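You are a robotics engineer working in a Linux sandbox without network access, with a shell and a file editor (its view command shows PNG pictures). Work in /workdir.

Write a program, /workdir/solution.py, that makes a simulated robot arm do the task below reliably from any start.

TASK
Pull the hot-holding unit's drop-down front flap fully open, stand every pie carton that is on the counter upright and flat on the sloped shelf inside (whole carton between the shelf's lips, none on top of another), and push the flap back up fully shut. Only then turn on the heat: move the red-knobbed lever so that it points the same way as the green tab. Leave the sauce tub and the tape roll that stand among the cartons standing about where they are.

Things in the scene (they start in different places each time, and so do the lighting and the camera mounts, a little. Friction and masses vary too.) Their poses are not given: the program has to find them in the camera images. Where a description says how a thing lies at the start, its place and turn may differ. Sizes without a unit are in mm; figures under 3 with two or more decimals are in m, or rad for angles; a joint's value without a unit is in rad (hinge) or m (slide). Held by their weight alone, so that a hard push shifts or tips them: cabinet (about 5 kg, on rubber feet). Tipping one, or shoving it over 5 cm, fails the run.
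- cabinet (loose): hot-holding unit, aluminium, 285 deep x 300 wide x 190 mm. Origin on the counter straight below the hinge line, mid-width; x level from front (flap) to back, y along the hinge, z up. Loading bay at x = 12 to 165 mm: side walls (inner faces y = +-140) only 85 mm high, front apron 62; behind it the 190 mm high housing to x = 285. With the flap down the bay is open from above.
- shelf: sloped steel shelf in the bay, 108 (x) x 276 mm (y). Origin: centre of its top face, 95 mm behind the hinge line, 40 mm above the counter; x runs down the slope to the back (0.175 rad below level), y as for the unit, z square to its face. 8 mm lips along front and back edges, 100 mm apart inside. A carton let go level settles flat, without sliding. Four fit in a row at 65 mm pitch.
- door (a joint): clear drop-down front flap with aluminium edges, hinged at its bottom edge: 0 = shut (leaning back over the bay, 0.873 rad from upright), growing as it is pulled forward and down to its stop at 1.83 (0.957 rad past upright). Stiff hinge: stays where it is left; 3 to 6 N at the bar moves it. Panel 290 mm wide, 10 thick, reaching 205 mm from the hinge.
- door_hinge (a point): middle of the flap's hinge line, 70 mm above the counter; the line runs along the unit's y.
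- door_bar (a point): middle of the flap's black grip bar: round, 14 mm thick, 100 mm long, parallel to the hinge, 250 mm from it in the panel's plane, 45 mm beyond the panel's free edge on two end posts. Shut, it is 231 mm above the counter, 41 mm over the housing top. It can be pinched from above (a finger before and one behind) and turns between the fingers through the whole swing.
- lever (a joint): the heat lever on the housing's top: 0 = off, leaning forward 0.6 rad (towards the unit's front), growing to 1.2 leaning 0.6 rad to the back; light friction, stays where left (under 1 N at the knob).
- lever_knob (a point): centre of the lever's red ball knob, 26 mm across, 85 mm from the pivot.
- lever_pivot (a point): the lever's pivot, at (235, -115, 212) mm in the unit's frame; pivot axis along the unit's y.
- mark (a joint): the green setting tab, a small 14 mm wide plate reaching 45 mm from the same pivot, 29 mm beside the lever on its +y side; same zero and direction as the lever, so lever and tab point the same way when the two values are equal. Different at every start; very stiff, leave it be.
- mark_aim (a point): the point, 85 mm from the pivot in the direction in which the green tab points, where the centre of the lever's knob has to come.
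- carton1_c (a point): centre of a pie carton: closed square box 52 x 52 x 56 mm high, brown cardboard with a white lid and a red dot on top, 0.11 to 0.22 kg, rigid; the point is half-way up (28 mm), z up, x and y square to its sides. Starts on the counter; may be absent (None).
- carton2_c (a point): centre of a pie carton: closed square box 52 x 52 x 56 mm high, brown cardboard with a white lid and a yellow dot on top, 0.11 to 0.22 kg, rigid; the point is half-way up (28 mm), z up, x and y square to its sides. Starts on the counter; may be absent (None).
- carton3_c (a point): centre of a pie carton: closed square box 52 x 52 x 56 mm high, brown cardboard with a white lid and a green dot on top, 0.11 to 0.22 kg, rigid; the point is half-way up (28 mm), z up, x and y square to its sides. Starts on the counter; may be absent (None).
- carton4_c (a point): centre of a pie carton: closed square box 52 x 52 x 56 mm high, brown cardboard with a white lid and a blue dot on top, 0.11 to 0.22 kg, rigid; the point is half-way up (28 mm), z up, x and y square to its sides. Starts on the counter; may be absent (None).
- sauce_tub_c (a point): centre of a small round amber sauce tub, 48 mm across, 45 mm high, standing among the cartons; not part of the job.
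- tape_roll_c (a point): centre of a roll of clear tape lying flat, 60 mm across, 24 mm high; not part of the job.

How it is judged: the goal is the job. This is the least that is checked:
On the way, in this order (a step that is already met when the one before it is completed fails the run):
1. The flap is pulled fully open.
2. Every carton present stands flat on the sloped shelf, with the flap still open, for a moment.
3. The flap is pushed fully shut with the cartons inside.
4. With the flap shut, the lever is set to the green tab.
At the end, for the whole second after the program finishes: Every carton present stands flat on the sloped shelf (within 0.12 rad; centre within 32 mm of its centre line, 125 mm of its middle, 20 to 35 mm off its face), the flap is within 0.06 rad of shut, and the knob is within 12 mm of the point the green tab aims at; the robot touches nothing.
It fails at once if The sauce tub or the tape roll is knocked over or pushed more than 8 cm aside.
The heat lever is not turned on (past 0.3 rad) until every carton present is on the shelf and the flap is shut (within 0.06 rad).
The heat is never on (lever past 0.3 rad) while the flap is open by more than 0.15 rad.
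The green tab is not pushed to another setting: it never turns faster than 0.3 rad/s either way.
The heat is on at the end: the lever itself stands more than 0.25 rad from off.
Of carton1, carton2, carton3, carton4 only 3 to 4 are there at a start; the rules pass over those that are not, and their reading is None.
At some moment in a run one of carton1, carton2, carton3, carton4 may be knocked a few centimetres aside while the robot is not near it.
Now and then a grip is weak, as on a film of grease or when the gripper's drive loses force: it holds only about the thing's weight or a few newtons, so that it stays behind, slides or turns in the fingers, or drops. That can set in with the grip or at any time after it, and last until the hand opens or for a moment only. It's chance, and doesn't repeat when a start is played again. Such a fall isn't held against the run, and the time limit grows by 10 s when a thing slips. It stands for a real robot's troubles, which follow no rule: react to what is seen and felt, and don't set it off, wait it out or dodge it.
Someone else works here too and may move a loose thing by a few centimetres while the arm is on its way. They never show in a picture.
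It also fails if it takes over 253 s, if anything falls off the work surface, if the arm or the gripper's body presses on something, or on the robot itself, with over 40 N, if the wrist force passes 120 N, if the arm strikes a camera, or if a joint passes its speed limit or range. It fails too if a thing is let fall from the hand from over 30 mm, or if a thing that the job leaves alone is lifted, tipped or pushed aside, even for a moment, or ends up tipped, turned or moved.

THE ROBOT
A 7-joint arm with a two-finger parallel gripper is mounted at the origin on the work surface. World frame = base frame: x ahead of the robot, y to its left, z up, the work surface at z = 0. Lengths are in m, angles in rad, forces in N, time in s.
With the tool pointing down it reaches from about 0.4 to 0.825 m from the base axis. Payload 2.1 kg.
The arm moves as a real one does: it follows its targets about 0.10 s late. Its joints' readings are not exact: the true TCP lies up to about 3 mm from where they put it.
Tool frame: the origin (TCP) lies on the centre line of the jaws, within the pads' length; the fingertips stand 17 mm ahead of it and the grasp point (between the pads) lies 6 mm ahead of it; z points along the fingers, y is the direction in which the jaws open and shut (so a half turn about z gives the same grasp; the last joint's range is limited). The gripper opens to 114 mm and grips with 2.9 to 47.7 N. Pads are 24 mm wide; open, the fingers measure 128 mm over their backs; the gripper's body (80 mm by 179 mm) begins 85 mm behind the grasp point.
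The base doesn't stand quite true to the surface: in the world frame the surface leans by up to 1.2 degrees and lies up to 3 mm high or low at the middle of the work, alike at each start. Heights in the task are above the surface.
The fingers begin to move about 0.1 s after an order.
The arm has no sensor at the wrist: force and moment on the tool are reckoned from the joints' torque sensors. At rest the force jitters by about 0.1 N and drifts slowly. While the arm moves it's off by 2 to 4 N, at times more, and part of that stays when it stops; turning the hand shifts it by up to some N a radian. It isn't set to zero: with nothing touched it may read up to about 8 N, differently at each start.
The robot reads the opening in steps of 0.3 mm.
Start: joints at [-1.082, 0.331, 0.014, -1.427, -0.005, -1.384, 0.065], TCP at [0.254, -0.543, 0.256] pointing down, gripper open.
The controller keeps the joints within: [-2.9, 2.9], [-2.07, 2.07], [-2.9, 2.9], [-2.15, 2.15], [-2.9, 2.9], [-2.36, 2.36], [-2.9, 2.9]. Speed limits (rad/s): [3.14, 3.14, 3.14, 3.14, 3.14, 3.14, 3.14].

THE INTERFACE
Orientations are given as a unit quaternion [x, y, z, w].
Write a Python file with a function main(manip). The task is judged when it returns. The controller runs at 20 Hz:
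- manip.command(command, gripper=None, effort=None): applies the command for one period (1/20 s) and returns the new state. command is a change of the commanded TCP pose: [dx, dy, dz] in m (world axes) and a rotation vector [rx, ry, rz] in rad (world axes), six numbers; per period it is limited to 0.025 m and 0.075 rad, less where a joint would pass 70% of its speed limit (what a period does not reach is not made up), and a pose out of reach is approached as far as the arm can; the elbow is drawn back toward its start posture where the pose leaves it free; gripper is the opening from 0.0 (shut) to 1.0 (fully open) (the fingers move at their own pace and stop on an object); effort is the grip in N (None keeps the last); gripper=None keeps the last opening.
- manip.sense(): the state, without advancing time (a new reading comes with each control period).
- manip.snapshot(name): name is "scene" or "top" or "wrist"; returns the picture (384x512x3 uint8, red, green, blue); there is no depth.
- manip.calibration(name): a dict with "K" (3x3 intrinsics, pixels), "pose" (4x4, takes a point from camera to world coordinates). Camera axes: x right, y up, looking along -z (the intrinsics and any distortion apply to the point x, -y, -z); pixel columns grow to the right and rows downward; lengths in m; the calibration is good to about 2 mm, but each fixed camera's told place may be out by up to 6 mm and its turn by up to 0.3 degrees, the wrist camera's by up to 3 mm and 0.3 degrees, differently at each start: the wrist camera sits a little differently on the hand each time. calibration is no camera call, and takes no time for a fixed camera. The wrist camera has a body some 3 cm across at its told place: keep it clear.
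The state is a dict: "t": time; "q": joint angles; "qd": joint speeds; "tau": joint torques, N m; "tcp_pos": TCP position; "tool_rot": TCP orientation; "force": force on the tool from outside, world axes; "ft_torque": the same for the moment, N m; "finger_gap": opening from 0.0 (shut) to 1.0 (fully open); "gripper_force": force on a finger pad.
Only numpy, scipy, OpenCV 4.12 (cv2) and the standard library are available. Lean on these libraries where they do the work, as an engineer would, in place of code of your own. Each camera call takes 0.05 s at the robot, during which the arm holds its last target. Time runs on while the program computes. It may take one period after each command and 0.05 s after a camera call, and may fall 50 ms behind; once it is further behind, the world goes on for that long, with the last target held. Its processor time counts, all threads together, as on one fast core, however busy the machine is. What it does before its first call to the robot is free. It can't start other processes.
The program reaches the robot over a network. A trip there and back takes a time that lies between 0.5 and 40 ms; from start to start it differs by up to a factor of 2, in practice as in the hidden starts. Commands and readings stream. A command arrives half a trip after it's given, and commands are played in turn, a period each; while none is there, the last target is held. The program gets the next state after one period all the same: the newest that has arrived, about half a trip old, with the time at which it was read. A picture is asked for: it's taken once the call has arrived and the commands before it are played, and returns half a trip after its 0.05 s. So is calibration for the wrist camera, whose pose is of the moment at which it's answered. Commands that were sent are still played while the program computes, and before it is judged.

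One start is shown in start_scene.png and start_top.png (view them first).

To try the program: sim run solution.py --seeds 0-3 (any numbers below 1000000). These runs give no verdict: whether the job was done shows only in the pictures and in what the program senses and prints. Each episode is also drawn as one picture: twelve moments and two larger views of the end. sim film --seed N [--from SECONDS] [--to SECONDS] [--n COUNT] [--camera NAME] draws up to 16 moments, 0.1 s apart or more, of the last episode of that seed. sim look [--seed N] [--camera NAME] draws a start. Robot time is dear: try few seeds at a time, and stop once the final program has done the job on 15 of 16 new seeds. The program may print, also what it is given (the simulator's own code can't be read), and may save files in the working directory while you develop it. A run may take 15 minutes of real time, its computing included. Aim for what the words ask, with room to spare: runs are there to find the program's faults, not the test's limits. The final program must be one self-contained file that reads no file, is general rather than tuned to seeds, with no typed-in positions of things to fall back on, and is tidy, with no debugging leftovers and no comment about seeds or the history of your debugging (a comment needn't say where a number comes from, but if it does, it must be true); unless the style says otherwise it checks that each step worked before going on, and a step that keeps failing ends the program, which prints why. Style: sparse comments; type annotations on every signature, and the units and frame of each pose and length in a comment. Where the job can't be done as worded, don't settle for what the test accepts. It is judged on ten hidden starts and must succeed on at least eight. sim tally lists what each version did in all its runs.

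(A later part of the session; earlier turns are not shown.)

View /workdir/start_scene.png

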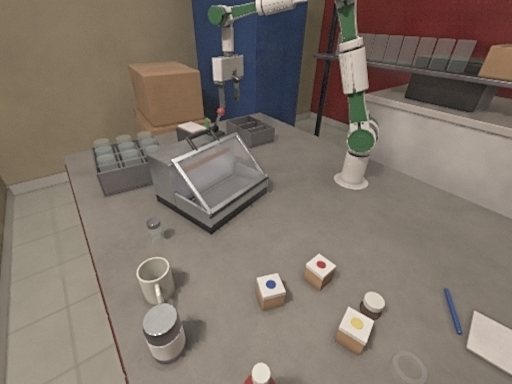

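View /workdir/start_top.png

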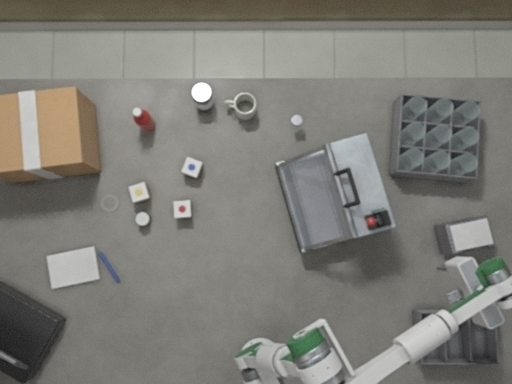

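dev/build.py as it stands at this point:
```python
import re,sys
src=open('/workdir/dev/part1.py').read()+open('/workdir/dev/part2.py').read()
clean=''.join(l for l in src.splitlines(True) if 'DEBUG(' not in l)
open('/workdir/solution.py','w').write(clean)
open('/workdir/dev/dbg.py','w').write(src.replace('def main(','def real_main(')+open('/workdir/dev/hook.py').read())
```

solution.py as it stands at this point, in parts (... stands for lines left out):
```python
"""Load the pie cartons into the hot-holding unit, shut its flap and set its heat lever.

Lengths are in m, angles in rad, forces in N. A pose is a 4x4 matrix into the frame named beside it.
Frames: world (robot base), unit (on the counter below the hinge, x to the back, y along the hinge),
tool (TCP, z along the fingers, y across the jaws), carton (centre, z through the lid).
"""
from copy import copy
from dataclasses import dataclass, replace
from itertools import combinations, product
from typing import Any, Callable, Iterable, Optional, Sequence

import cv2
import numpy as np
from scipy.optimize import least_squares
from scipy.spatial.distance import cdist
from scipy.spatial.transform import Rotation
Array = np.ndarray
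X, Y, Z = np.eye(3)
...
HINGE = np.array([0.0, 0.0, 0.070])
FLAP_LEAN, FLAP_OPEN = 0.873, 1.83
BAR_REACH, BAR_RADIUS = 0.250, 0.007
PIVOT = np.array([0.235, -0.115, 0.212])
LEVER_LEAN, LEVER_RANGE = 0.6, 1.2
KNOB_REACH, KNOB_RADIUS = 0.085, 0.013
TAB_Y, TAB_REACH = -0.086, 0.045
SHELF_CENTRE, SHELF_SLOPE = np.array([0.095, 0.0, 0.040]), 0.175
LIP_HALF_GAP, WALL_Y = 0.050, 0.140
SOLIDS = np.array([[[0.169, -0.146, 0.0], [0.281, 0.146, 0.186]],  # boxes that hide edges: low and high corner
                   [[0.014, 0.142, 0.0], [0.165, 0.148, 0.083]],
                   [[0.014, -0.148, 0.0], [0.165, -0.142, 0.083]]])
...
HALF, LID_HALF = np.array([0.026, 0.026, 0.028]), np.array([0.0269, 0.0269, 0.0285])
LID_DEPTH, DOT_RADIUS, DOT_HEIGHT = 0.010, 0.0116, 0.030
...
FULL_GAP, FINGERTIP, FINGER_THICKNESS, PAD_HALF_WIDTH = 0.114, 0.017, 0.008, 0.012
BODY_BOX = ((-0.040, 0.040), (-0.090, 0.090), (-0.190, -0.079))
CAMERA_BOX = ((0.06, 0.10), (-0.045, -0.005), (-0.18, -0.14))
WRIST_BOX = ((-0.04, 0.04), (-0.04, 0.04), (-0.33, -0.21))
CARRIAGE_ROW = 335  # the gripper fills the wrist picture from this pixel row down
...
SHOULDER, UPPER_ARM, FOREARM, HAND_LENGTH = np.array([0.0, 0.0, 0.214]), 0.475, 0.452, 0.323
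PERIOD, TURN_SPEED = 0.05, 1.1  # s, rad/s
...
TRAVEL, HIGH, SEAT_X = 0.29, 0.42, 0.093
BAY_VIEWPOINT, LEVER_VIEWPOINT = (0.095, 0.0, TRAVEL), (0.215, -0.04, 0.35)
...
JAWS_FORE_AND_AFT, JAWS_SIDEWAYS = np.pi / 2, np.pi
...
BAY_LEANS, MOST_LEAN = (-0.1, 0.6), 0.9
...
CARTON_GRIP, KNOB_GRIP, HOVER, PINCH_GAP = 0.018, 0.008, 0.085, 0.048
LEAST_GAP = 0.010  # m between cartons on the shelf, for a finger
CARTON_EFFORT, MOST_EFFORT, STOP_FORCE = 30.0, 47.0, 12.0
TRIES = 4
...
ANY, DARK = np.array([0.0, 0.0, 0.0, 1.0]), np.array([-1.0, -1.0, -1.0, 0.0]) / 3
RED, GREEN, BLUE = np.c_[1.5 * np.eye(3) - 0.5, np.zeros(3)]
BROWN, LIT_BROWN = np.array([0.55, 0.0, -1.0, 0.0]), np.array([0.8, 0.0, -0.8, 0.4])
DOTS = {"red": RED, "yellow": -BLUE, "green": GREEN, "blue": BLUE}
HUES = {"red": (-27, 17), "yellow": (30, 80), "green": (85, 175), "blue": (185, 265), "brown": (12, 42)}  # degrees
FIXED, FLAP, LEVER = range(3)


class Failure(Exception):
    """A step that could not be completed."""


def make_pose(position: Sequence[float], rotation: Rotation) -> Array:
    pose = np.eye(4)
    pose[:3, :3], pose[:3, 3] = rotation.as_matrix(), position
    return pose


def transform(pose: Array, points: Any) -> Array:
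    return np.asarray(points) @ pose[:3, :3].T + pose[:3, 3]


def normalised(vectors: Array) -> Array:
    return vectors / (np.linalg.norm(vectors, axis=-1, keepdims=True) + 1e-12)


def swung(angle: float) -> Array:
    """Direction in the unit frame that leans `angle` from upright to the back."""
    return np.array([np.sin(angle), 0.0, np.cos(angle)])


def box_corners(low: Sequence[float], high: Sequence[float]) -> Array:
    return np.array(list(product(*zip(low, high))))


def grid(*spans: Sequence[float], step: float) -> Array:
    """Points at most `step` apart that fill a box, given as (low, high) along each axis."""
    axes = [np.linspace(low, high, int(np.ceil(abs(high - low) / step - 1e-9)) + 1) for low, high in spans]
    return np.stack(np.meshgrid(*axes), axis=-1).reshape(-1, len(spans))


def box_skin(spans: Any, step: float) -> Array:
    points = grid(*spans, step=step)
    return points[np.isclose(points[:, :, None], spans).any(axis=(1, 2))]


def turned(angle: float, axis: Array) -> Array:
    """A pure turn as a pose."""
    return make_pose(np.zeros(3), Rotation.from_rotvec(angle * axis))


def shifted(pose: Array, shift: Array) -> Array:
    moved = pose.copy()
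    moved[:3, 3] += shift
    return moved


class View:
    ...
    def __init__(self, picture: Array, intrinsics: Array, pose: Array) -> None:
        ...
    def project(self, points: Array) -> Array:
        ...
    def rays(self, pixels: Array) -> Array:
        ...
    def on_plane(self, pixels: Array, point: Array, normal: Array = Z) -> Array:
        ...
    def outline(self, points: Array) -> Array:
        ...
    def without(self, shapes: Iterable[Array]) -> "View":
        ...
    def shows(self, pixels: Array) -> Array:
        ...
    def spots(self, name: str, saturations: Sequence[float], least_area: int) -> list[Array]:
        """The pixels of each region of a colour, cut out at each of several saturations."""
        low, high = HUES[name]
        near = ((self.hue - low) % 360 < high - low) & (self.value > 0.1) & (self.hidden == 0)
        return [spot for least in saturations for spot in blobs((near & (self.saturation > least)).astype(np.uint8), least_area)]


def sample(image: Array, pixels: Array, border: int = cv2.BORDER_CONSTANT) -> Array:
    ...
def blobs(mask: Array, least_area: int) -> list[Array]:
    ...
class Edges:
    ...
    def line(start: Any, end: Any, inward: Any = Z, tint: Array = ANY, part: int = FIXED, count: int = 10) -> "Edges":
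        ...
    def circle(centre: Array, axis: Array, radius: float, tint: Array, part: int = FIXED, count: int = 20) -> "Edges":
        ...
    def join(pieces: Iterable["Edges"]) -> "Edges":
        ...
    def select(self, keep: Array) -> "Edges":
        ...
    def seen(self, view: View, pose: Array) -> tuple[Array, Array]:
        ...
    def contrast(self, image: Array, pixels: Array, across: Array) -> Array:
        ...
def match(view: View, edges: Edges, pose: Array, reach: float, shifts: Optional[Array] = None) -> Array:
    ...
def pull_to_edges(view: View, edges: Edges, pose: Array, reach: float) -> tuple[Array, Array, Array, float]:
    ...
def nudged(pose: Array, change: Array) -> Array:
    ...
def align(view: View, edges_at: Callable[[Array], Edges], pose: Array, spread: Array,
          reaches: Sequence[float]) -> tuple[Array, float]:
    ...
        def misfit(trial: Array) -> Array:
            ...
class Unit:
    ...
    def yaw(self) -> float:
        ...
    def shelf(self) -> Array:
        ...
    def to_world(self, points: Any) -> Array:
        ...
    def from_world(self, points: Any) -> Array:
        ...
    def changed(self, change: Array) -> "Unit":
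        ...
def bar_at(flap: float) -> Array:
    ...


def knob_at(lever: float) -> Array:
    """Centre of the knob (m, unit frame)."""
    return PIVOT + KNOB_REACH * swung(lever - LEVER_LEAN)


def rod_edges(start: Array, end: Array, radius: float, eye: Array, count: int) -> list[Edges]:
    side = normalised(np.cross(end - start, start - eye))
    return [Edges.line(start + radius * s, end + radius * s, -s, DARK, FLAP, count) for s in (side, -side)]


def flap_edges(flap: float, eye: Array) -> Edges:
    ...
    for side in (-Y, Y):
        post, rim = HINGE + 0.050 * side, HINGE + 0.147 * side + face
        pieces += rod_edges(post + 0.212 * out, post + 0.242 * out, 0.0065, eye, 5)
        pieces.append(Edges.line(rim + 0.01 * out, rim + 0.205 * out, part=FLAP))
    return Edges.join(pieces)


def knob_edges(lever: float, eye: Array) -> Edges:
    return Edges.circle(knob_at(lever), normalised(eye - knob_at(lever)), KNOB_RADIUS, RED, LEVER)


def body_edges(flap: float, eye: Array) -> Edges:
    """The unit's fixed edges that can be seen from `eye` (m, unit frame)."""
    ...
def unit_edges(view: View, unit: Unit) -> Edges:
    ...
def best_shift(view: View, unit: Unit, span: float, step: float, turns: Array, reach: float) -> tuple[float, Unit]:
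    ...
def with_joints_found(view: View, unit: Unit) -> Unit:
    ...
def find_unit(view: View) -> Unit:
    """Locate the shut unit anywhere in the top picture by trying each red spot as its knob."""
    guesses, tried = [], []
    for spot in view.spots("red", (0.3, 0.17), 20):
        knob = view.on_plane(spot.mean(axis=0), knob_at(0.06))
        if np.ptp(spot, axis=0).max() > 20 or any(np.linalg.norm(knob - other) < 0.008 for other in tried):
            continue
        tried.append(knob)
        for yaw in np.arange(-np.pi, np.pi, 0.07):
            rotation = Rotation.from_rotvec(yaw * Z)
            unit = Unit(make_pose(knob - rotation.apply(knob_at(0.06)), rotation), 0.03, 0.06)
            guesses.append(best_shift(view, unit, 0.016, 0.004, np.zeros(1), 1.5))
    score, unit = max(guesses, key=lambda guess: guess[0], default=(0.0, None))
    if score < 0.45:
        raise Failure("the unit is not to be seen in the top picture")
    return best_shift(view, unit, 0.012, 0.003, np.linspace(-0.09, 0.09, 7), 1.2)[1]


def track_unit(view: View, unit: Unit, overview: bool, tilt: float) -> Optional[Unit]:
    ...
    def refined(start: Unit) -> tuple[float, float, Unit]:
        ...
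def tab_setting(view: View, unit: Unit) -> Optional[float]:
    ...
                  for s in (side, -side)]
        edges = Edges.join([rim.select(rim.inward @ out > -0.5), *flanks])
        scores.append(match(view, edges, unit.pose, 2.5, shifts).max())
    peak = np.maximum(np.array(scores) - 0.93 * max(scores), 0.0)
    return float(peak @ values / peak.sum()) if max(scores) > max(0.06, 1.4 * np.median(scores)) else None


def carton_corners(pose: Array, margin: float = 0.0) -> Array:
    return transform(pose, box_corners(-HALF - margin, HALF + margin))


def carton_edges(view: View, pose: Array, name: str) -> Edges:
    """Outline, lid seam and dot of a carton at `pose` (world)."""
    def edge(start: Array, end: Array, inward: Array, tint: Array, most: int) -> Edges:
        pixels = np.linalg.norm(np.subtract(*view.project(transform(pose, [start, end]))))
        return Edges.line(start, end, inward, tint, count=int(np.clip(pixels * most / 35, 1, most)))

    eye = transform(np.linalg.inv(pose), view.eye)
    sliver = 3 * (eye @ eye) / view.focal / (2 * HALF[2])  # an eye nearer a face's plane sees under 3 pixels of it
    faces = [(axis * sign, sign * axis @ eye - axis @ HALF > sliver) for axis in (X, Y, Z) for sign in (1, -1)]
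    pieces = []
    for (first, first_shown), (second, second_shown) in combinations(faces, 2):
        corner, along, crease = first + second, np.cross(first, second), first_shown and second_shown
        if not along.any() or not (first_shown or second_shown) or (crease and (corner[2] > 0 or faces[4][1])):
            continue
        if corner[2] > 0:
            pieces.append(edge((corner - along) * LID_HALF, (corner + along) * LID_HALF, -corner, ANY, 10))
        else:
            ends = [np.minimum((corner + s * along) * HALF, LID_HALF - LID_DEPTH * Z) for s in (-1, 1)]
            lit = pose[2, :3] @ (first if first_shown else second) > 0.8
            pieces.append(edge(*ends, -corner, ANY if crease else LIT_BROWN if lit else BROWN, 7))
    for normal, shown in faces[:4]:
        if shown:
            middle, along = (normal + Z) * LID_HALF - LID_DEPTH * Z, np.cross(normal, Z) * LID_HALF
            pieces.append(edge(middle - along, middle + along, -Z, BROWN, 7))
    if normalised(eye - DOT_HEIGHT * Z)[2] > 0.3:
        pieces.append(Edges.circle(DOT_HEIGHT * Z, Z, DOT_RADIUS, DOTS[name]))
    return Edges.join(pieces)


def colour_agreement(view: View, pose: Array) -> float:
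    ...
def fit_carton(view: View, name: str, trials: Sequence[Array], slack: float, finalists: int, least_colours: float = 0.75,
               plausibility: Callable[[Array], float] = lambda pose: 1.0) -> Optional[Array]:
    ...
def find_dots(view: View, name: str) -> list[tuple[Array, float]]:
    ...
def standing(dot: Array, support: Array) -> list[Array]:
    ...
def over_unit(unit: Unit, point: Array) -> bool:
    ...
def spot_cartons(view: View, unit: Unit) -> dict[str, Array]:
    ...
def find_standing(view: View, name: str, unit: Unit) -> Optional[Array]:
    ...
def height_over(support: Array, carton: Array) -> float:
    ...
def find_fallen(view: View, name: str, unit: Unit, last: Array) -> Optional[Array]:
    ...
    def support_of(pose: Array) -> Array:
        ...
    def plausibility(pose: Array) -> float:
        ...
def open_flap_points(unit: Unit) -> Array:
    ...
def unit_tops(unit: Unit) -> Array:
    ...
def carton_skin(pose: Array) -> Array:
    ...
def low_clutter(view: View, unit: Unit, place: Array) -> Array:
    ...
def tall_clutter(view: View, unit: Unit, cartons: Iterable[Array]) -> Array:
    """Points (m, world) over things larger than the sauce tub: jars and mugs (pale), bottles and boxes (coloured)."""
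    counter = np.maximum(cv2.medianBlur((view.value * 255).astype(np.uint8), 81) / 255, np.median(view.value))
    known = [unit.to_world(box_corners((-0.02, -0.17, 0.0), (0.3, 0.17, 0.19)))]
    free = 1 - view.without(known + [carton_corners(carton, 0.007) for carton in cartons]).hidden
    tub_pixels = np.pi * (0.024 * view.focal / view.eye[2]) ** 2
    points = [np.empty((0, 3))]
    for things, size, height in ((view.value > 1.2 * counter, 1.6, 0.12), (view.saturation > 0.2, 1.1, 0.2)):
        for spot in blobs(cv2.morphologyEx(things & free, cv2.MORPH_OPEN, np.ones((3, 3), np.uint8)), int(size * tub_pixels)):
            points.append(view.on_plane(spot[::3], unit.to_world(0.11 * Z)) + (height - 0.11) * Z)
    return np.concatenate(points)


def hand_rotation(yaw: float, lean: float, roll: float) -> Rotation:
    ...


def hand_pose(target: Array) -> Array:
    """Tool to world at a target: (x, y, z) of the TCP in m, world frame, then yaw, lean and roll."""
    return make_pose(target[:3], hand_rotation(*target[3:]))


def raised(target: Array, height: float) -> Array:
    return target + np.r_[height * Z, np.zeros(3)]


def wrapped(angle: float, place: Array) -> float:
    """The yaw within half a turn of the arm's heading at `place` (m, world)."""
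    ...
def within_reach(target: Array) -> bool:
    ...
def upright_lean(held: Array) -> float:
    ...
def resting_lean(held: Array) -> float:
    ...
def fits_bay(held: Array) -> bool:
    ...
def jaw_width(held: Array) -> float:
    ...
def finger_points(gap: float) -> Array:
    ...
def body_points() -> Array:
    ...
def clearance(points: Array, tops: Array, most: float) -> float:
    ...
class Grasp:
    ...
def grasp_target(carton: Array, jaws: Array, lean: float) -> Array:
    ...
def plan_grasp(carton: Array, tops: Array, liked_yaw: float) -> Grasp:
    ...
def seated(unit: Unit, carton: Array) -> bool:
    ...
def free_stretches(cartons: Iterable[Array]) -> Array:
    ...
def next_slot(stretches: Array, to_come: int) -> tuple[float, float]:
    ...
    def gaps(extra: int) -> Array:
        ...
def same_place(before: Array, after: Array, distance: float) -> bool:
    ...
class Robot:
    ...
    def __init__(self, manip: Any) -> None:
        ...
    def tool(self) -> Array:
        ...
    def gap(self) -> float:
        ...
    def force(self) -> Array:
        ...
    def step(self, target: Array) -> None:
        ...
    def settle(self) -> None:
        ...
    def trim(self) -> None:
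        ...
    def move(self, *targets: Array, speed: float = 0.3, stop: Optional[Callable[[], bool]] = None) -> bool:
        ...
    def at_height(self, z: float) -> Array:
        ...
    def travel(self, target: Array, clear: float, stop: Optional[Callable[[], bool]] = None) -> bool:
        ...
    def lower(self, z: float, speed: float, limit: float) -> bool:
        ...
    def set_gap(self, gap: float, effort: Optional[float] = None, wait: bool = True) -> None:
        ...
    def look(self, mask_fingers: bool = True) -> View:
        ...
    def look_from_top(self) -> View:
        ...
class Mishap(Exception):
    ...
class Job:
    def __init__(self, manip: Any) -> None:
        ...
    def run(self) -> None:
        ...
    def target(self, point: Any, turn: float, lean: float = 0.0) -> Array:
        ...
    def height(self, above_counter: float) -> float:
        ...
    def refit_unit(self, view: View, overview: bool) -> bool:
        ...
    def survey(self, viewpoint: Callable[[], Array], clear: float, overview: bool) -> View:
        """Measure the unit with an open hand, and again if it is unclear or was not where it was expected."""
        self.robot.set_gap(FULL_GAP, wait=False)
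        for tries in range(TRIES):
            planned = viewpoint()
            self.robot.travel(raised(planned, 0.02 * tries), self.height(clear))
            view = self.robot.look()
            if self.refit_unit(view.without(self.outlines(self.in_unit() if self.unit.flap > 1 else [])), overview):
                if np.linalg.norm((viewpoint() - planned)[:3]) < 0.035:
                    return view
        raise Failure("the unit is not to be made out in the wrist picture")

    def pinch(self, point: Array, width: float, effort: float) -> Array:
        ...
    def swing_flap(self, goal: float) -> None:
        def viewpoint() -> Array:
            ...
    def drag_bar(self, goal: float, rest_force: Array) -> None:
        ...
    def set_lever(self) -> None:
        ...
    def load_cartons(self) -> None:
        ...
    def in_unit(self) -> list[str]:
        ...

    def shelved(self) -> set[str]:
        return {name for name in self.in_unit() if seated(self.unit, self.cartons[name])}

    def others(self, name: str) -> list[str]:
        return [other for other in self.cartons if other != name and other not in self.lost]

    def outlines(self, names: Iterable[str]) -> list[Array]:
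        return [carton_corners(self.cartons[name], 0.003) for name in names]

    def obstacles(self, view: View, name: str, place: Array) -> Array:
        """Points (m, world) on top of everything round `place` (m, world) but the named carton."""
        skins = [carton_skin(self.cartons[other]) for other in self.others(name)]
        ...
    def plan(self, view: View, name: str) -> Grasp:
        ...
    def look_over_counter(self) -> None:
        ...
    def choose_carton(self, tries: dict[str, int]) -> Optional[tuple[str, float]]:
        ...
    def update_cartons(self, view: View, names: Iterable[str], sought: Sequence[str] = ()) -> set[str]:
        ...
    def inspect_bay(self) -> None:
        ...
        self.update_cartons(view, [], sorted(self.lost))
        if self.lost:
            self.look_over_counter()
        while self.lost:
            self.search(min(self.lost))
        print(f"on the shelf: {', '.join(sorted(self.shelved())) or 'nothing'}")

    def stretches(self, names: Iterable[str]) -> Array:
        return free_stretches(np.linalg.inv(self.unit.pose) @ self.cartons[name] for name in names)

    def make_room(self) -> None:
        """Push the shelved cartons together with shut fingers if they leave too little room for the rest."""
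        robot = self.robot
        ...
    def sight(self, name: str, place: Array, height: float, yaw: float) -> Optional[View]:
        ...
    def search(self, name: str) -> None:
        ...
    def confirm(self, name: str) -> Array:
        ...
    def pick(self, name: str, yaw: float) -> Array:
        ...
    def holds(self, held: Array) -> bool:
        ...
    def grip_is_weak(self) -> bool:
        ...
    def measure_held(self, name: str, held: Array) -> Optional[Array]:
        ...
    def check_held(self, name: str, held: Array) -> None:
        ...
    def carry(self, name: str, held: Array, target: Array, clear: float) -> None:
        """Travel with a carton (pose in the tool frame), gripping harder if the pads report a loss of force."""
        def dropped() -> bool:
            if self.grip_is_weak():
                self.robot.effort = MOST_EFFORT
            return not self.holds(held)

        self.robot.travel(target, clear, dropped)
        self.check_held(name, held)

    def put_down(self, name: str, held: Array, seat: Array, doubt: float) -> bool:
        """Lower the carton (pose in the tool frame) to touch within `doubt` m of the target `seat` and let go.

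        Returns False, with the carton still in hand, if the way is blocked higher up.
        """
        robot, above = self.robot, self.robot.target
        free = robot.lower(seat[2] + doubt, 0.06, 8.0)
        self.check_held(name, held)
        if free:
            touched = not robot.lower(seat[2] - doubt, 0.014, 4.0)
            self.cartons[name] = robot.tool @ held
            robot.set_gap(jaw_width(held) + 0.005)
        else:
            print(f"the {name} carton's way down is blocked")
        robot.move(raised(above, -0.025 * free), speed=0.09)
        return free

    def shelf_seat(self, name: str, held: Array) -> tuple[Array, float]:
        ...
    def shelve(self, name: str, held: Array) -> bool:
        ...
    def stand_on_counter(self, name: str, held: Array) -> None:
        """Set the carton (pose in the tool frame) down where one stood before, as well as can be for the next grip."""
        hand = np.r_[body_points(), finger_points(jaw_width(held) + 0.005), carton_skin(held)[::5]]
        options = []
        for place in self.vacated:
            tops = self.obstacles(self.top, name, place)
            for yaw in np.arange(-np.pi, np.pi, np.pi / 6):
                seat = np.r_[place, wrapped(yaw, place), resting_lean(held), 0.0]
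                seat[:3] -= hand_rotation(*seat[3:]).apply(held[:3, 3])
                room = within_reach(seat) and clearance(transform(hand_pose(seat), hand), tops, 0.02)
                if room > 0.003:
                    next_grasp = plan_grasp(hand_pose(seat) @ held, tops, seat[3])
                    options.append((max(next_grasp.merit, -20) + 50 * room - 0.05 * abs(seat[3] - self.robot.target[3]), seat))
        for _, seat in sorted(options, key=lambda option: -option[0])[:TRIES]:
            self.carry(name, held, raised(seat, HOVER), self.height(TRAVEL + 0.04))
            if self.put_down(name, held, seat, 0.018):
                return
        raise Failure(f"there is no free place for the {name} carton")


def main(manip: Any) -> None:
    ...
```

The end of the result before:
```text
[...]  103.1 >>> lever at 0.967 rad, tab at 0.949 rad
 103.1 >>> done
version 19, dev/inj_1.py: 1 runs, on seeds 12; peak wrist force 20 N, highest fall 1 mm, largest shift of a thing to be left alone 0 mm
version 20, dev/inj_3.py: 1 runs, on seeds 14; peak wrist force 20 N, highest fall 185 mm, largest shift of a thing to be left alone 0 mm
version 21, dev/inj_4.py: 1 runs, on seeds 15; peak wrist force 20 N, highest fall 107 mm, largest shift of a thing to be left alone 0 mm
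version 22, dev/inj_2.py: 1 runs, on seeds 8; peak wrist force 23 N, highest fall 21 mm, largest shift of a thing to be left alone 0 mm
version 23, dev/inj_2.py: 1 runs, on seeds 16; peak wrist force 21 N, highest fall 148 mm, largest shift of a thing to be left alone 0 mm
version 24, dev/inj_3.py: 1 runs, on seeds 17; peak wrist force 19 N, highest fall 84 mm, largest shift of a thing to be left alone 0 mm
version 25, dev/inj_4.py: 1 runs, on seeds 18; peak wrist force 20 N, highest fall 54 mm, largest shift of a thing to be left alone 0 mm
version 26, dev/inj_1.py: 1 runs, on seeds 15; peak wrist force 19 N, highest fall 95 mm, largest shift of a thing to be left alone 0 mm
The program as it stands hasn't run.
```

```bash
cd /workdir && cat > dev/lint.py <<'E'
import ast,re
src=open('/workdir/solution.py').read();T=ast.parse(src)
for n in ast.walk(T):
    if isinstance(n,ast.FunctionDef):
        if n.returns is None or any(a.annotation is None and a.arg!='self' for a in n.args.args+([n.args.vararg] if n.args.vararg else [])): print('annot',n.name)
        st={x.id for x in ast.walk(n) if isinstance(x,ast.Name) and isinstance(x.ctx,ast.Store)}|{a.arg for a in n.args.args};ld={x.id for x in ast.walk(n) if isinstance(x,ast.Name) and isinstance(x.ctx,ast.Load)}
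        if st-ld-{'_','self'}: print('unused',n.name,st-ld)
        if not ast.get_docstring(n): print('nodoc',n.name,[a.arg for a in n.args.args if a.arg!='self'])
names=[n.name for n in ast.walk(T) if isinstance(n,(ast.FunctionDef,ast.ClassDef))]+[x.id for n in T.body if isinstance(n,ast.Assign) for x in ast.walk(n) if isinstance(x,ast.Name) and isinstance(x.ctx,ast.Store)]+[a.asname or a.name for n in T.body if isinstance(n,(ast.Import,ast.ImportFrom)) for a in n.names]
print([n for n in names if len(re.findall(r'\b'+n+r'\b',src))<2])
print([(i+1,len(l)) for i,l in enumerate(src.splitlines()) if len(l)>125], len(src.splitlines()))
E
python3 dev/lint.py; grep -n -i -e debug -e seed -e 'open(' solution.py
```

```text
nodoc make_pose ['position', 'rotation']
nodoc transform ['pose', 'points']
nodoc normalised ['vectors']
nodoc box_corners ['low', 'high']
nodoc box_skin ['spans', 'step']
nodoc shifted ['pose', 'shift']
nodoc sample ['image', 'pixels', 'border']
nodoc rod_edges ['start', 'end', 'radius', 'eye', 'count']
nodoc knob_edges ['lever', 'eye']
nodoc unit_edges ['view', 'unit']
nodoc carton_corners ['pose', 'margin']
nodoc raised ['target', 'height']
nodoc main ['manip']
nodoc __init__ ['picture', 'intrinsics', 'pose']
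nodoc shows ['pixels']
nodoc line ['start', 'end', 'inward', 'tint', 'part', 'count']
nodoc circle ['centre', 'axis', 'radius', 'tint', 'part', 'count']
nodoc join ['pieces']
nodoc select ['keep']
nodoc yaw []
nodoc to_world ['points']
nodoc from_world ['points']
nodoc changed ['change']
nodoc refined ['start']
nodoc edge ['start', 'end', 'inward', 'tint', 'most']
nodoc support_of ['pose']
nodoc plausibility ['pose']
nodoc gaps ['extra']
nodoc __init__ ['manip']
nodoc step ['target']
nodoc settle []
nodoc look ['mask_fingers']
nodoc look_from_top []
nodoc __init__ ['manip']
nodoc run []
nodoc swing_flap ['goal']
nodoc set_lever []
nodoc load_cartons []
nodoc in_unit []
nodoc shelved []
nodoc others ['name']
nodoc outlines ['names']
nodoc plan ['view', 'name']
nodoc look_over_counter []
nodoc stretches ['names']
nodoc holds ['held']
nodoc grip_is_weak []
nodoc check_held ['name', 'held']
unused put_down {'touched'}
nodoc misfit ['trial']
nodoc viewpoint []
nodoc dropped []
['main']
[(168, 129), (678, 126), (1361, 127)] 1375
```

```bash
cd /workdir/dev && python3 - <<'E'
def rep(a,b):
    global s
    assert s.count(a)==1,(s.count(a),a); s=s.replace(a,b)
def doc(sig,text):
    global s
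    i=s.index(sig);assert s.count(sig)==1,sig
    j=s.index(':\n',i)+2;ind=s[j:len(s)-len(s[j:].lstrip(' '))]
    s=s[:j]+f'{ind}"""{text}"""\n'+s[j:]
s=open('part1.py').read()
rep('''Lengths are in m, angles in rad, forces in N. A pose is a 4x4 matrix into the frame named beside it.
Frames: world (robot base), unit (on the counter below the hinge, x to the back, y along the hinge),
tool (TCP, z along the fingers, y across the jaws), carton (centre, z through the lid).
''','''Lengths are in m, angles in rad, forces in N. A pose is a 4x4 matrix into the frame named beside it.
Frames: world (robot base), unit (on the counter below the hinge, x to the back, y along the hinge),
tool (TCP, z along the fingers, y across the jaws), carton (centre, z through the lid).
Throughout, `held` is a carton's pose in the tool frame, and a target is a hand pose in the world as in hand_pose.
''')
doc("def make_pose(","Pose from a position (m) and a rotation, both in the frame it leads into.")
doc("def transform(","Points (m) taken into the frame that `pose` leads into.")
doc("def box_corners(","Corners (m) of a box that is square to the frame of `low` and `high`.")
doc("def box_skin(","The points of `grid` that lie on the box's faces.")
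doc("def shifted(","`pose` moved by `shift` (m, in the frame it leads into).")
doc("def rod_edges(","Outline of a dark rod of the flap as seen from `eye`; all in m, unit frame.")
doc("def knob_edges(","Outline of the knob as seen from `eye` (m, unit frame).")
doc("def carton_corners(","Corners (m, in the frame `pose` leads into) of a carton grown by `margin` m.")
rep('''"""Points at most `step` apart that fill a box, given as (low, high) along each axis."""''','''"""Points at most `step` m apart that fill a box, given as (low, high) in m along each axis of its frame."""''')
rep('''    def edge(start: Array, end: Array, inward: Array, tint: Array, most: int) -> Edges:
''','''    def edge(start: Array, end: Array, inward: Array, tint: Array, most: int) -> Edges:  # m, carton frame
''')
rep("    guesses, tried = [], []\n","    guesses, knobs = [], []\n");rep("for other in tried)","for other in knobs)");rep("tried.append(knob)","knobs.append(knob)")
rep('''        return [spot for least in saturations for spot in blobs((near & (self.saturation > least)).astype(np.uint8), least_area)]
''','''        masks = ((near & (self.saturation > least)).astype(np.uint8) for least in saturations)
        return [spot for mask in masks for spot in blobs(mask, least_area)]
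''')
rep('''        for spot in blobs(cv2.morphologyEx(things & free, cv2.MORPH_OPEN, np.ones((3, 3), np.uint8)), int(size * tub_pixels)):
''','''        mask = cv2.morphologyEx(things & free, cv2.MORPH_OPEN, np.ones((3, 3), np.uint8))
        for spot in blobs(mask, int(size * tub_pixels)):
''')
open('part1.py','w').write(s)
s=open('part2.py').read()
doc("def raised(","The target `height` m further up in the world.")
rep('''            touched = not robot.lower(seat[2] - doubt, 0.014, 4.0)
            DEBUG('seat', None, touched, ''','''            robot.lower(seat[2] - doubt, 0.014, 4.0)
            DEBUG('seat', None, ''')
rep('''                    options.append((max(next_grasp.merit, -20) + 50 * room - 0.05 * abs(seat[3] - self.robot.target[3]), seat))
''','''                    turn = abs(seat[3] - self.robot.target[3])
                    options.append((max(next_grasp.merit, -20) + 50 * room - 0.05 * turn, seat))
''')
rep('''        """Measure the unit with an open hand, and again if it is unclear or was not where it was expected."""
''','''        """Measure the unit, and again if it is unclear or has moved; travel `clear` m above the counter."""
''')
rep('''        """Travel with a carton (pose in the tool frame), gripping harder if the pads report a loss of force."""
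''','''        """Travel with a carton at a TCP height of `clear` (m, world), gripping harder if the pads lose force."""
''')
doc("def outlines(","Corners (m, world) of each named carton.")
doc("def stretches(","The free stretches in y (m, unit frame) between the named cartons.")
open('part2.py','w').write(s)
E
python3 build.py; python3 lint.py | grep -v nodoc; cd ..; for s in 100 101 102 103; do sim run solution.py --seeds $s > dev/f_$s.txt & done; wait; cat dev/f_10[0-3].txt
```

```text
['main']
[] 1390
seed 100: ran (107.27 s, 4.03 s of it while the program computed)
  peaks (forces smoothed over 0.04 s; joint_speed as a share of its limit): {'wrist_N': 21.03, 'joint_speed': 0.4}; upsets: ['carton4 knocked at 7.3 s']
  printed:
    flap at 0.063 rad
    flap at 1.836 rad
    on the shelf: red
    on the shelf: blue, red
    on the shelf: blue, red, yellow
    flap at 1.833 rad
    flap at -0.003 rad
    lever at 0.090 rad, tab at 0.850 rad
    lever at 0.859 rad, tab at 0.843 rad
    done
seed 100 drawn, picture: /workdir/pics/film_36_100.png
1 run
seed 101: ran (128.98 s, 4.63 s of it while the program computed)
  peaks (forces smoothed over 0.04 s; joint_speed as a share of its limit): {'wrist_N': 19.7, 'joint_speed': 0.4}; upsets: ['carton1 knocked at 27.9 s']
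  printed:
    flap at 0.055 rad
    flap at 1.836 rad
    on the shelf: yellow
    on the shelf: green, yellow
    on the shelf: green, red, yellow
    on the shelf: blue, green, red, yellow
    flap at 1.831 rad
    flap at -0.002 rad
    lever at 0.105 rad, tab at 1.054 rad
    lever at 1.073 rad, tab at 1.058 rad
    done
seed 101 drawn, picture: /workdir/pics/film_34_101.png
1 run
seed 102: ran (149.15 s, 5.2 s of it while the program computed)
  peaks (forces smoothed over 0.04 s; joint_speed as a share of its limit): {'wrist_N': 22.54, 'joint_speed': 0.4}; upsets: ['carton3 knocked at 9.7 s', 'carton1 was moved 26 mm at 15.4 s']
  printed:
    flap at 0.037 rad
    flap at 1.848 rad
    the red carton did not come up firmly in the hand
    on the shelf: yellow
    the blue carton did not come up firmly in the hand
    on the shelf: red, yellow
    on the shelf: blue, red, yellow
    on the shelf: blue, green, red, yellow
    flap at 1.844 rad
    flap at 0.004 rad
    lever at 0.107 rad, tab at 0.895 rad
    lever at 0.926 rad, tab at 0.908 rad
    done
seed 102 drawn, picture: /workdir/pics/film_35_102.png
1 run
seed 103: ran (108.6 s, 3.81 s of it while the program computed)
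  peaks (forces smoothed over 0.04 s; joint_speed as a share of its limit): {'wrist_N': 19.06, 'joint_speed': 0.4}; upsets: ['carton3 knocked at 21.0 s', 'carton1 was moved 18 mm at 22.5 s']
  printed:
    flap at 0.033 rad
    flap at 1.832 rad
    on the shelf: green
    on the shelf: green, red
    on the shelf: blue, green, red
    flap at 1.831 rad
    flap at 0.000 rad
    lever at 0.031 rad, tab at 0.478 rad
    lever at 0.478 rad, tab at 0.482 rad
    done
seed 103 drawn, picture: /workdir/pics/film_33_103.png
1 run
```

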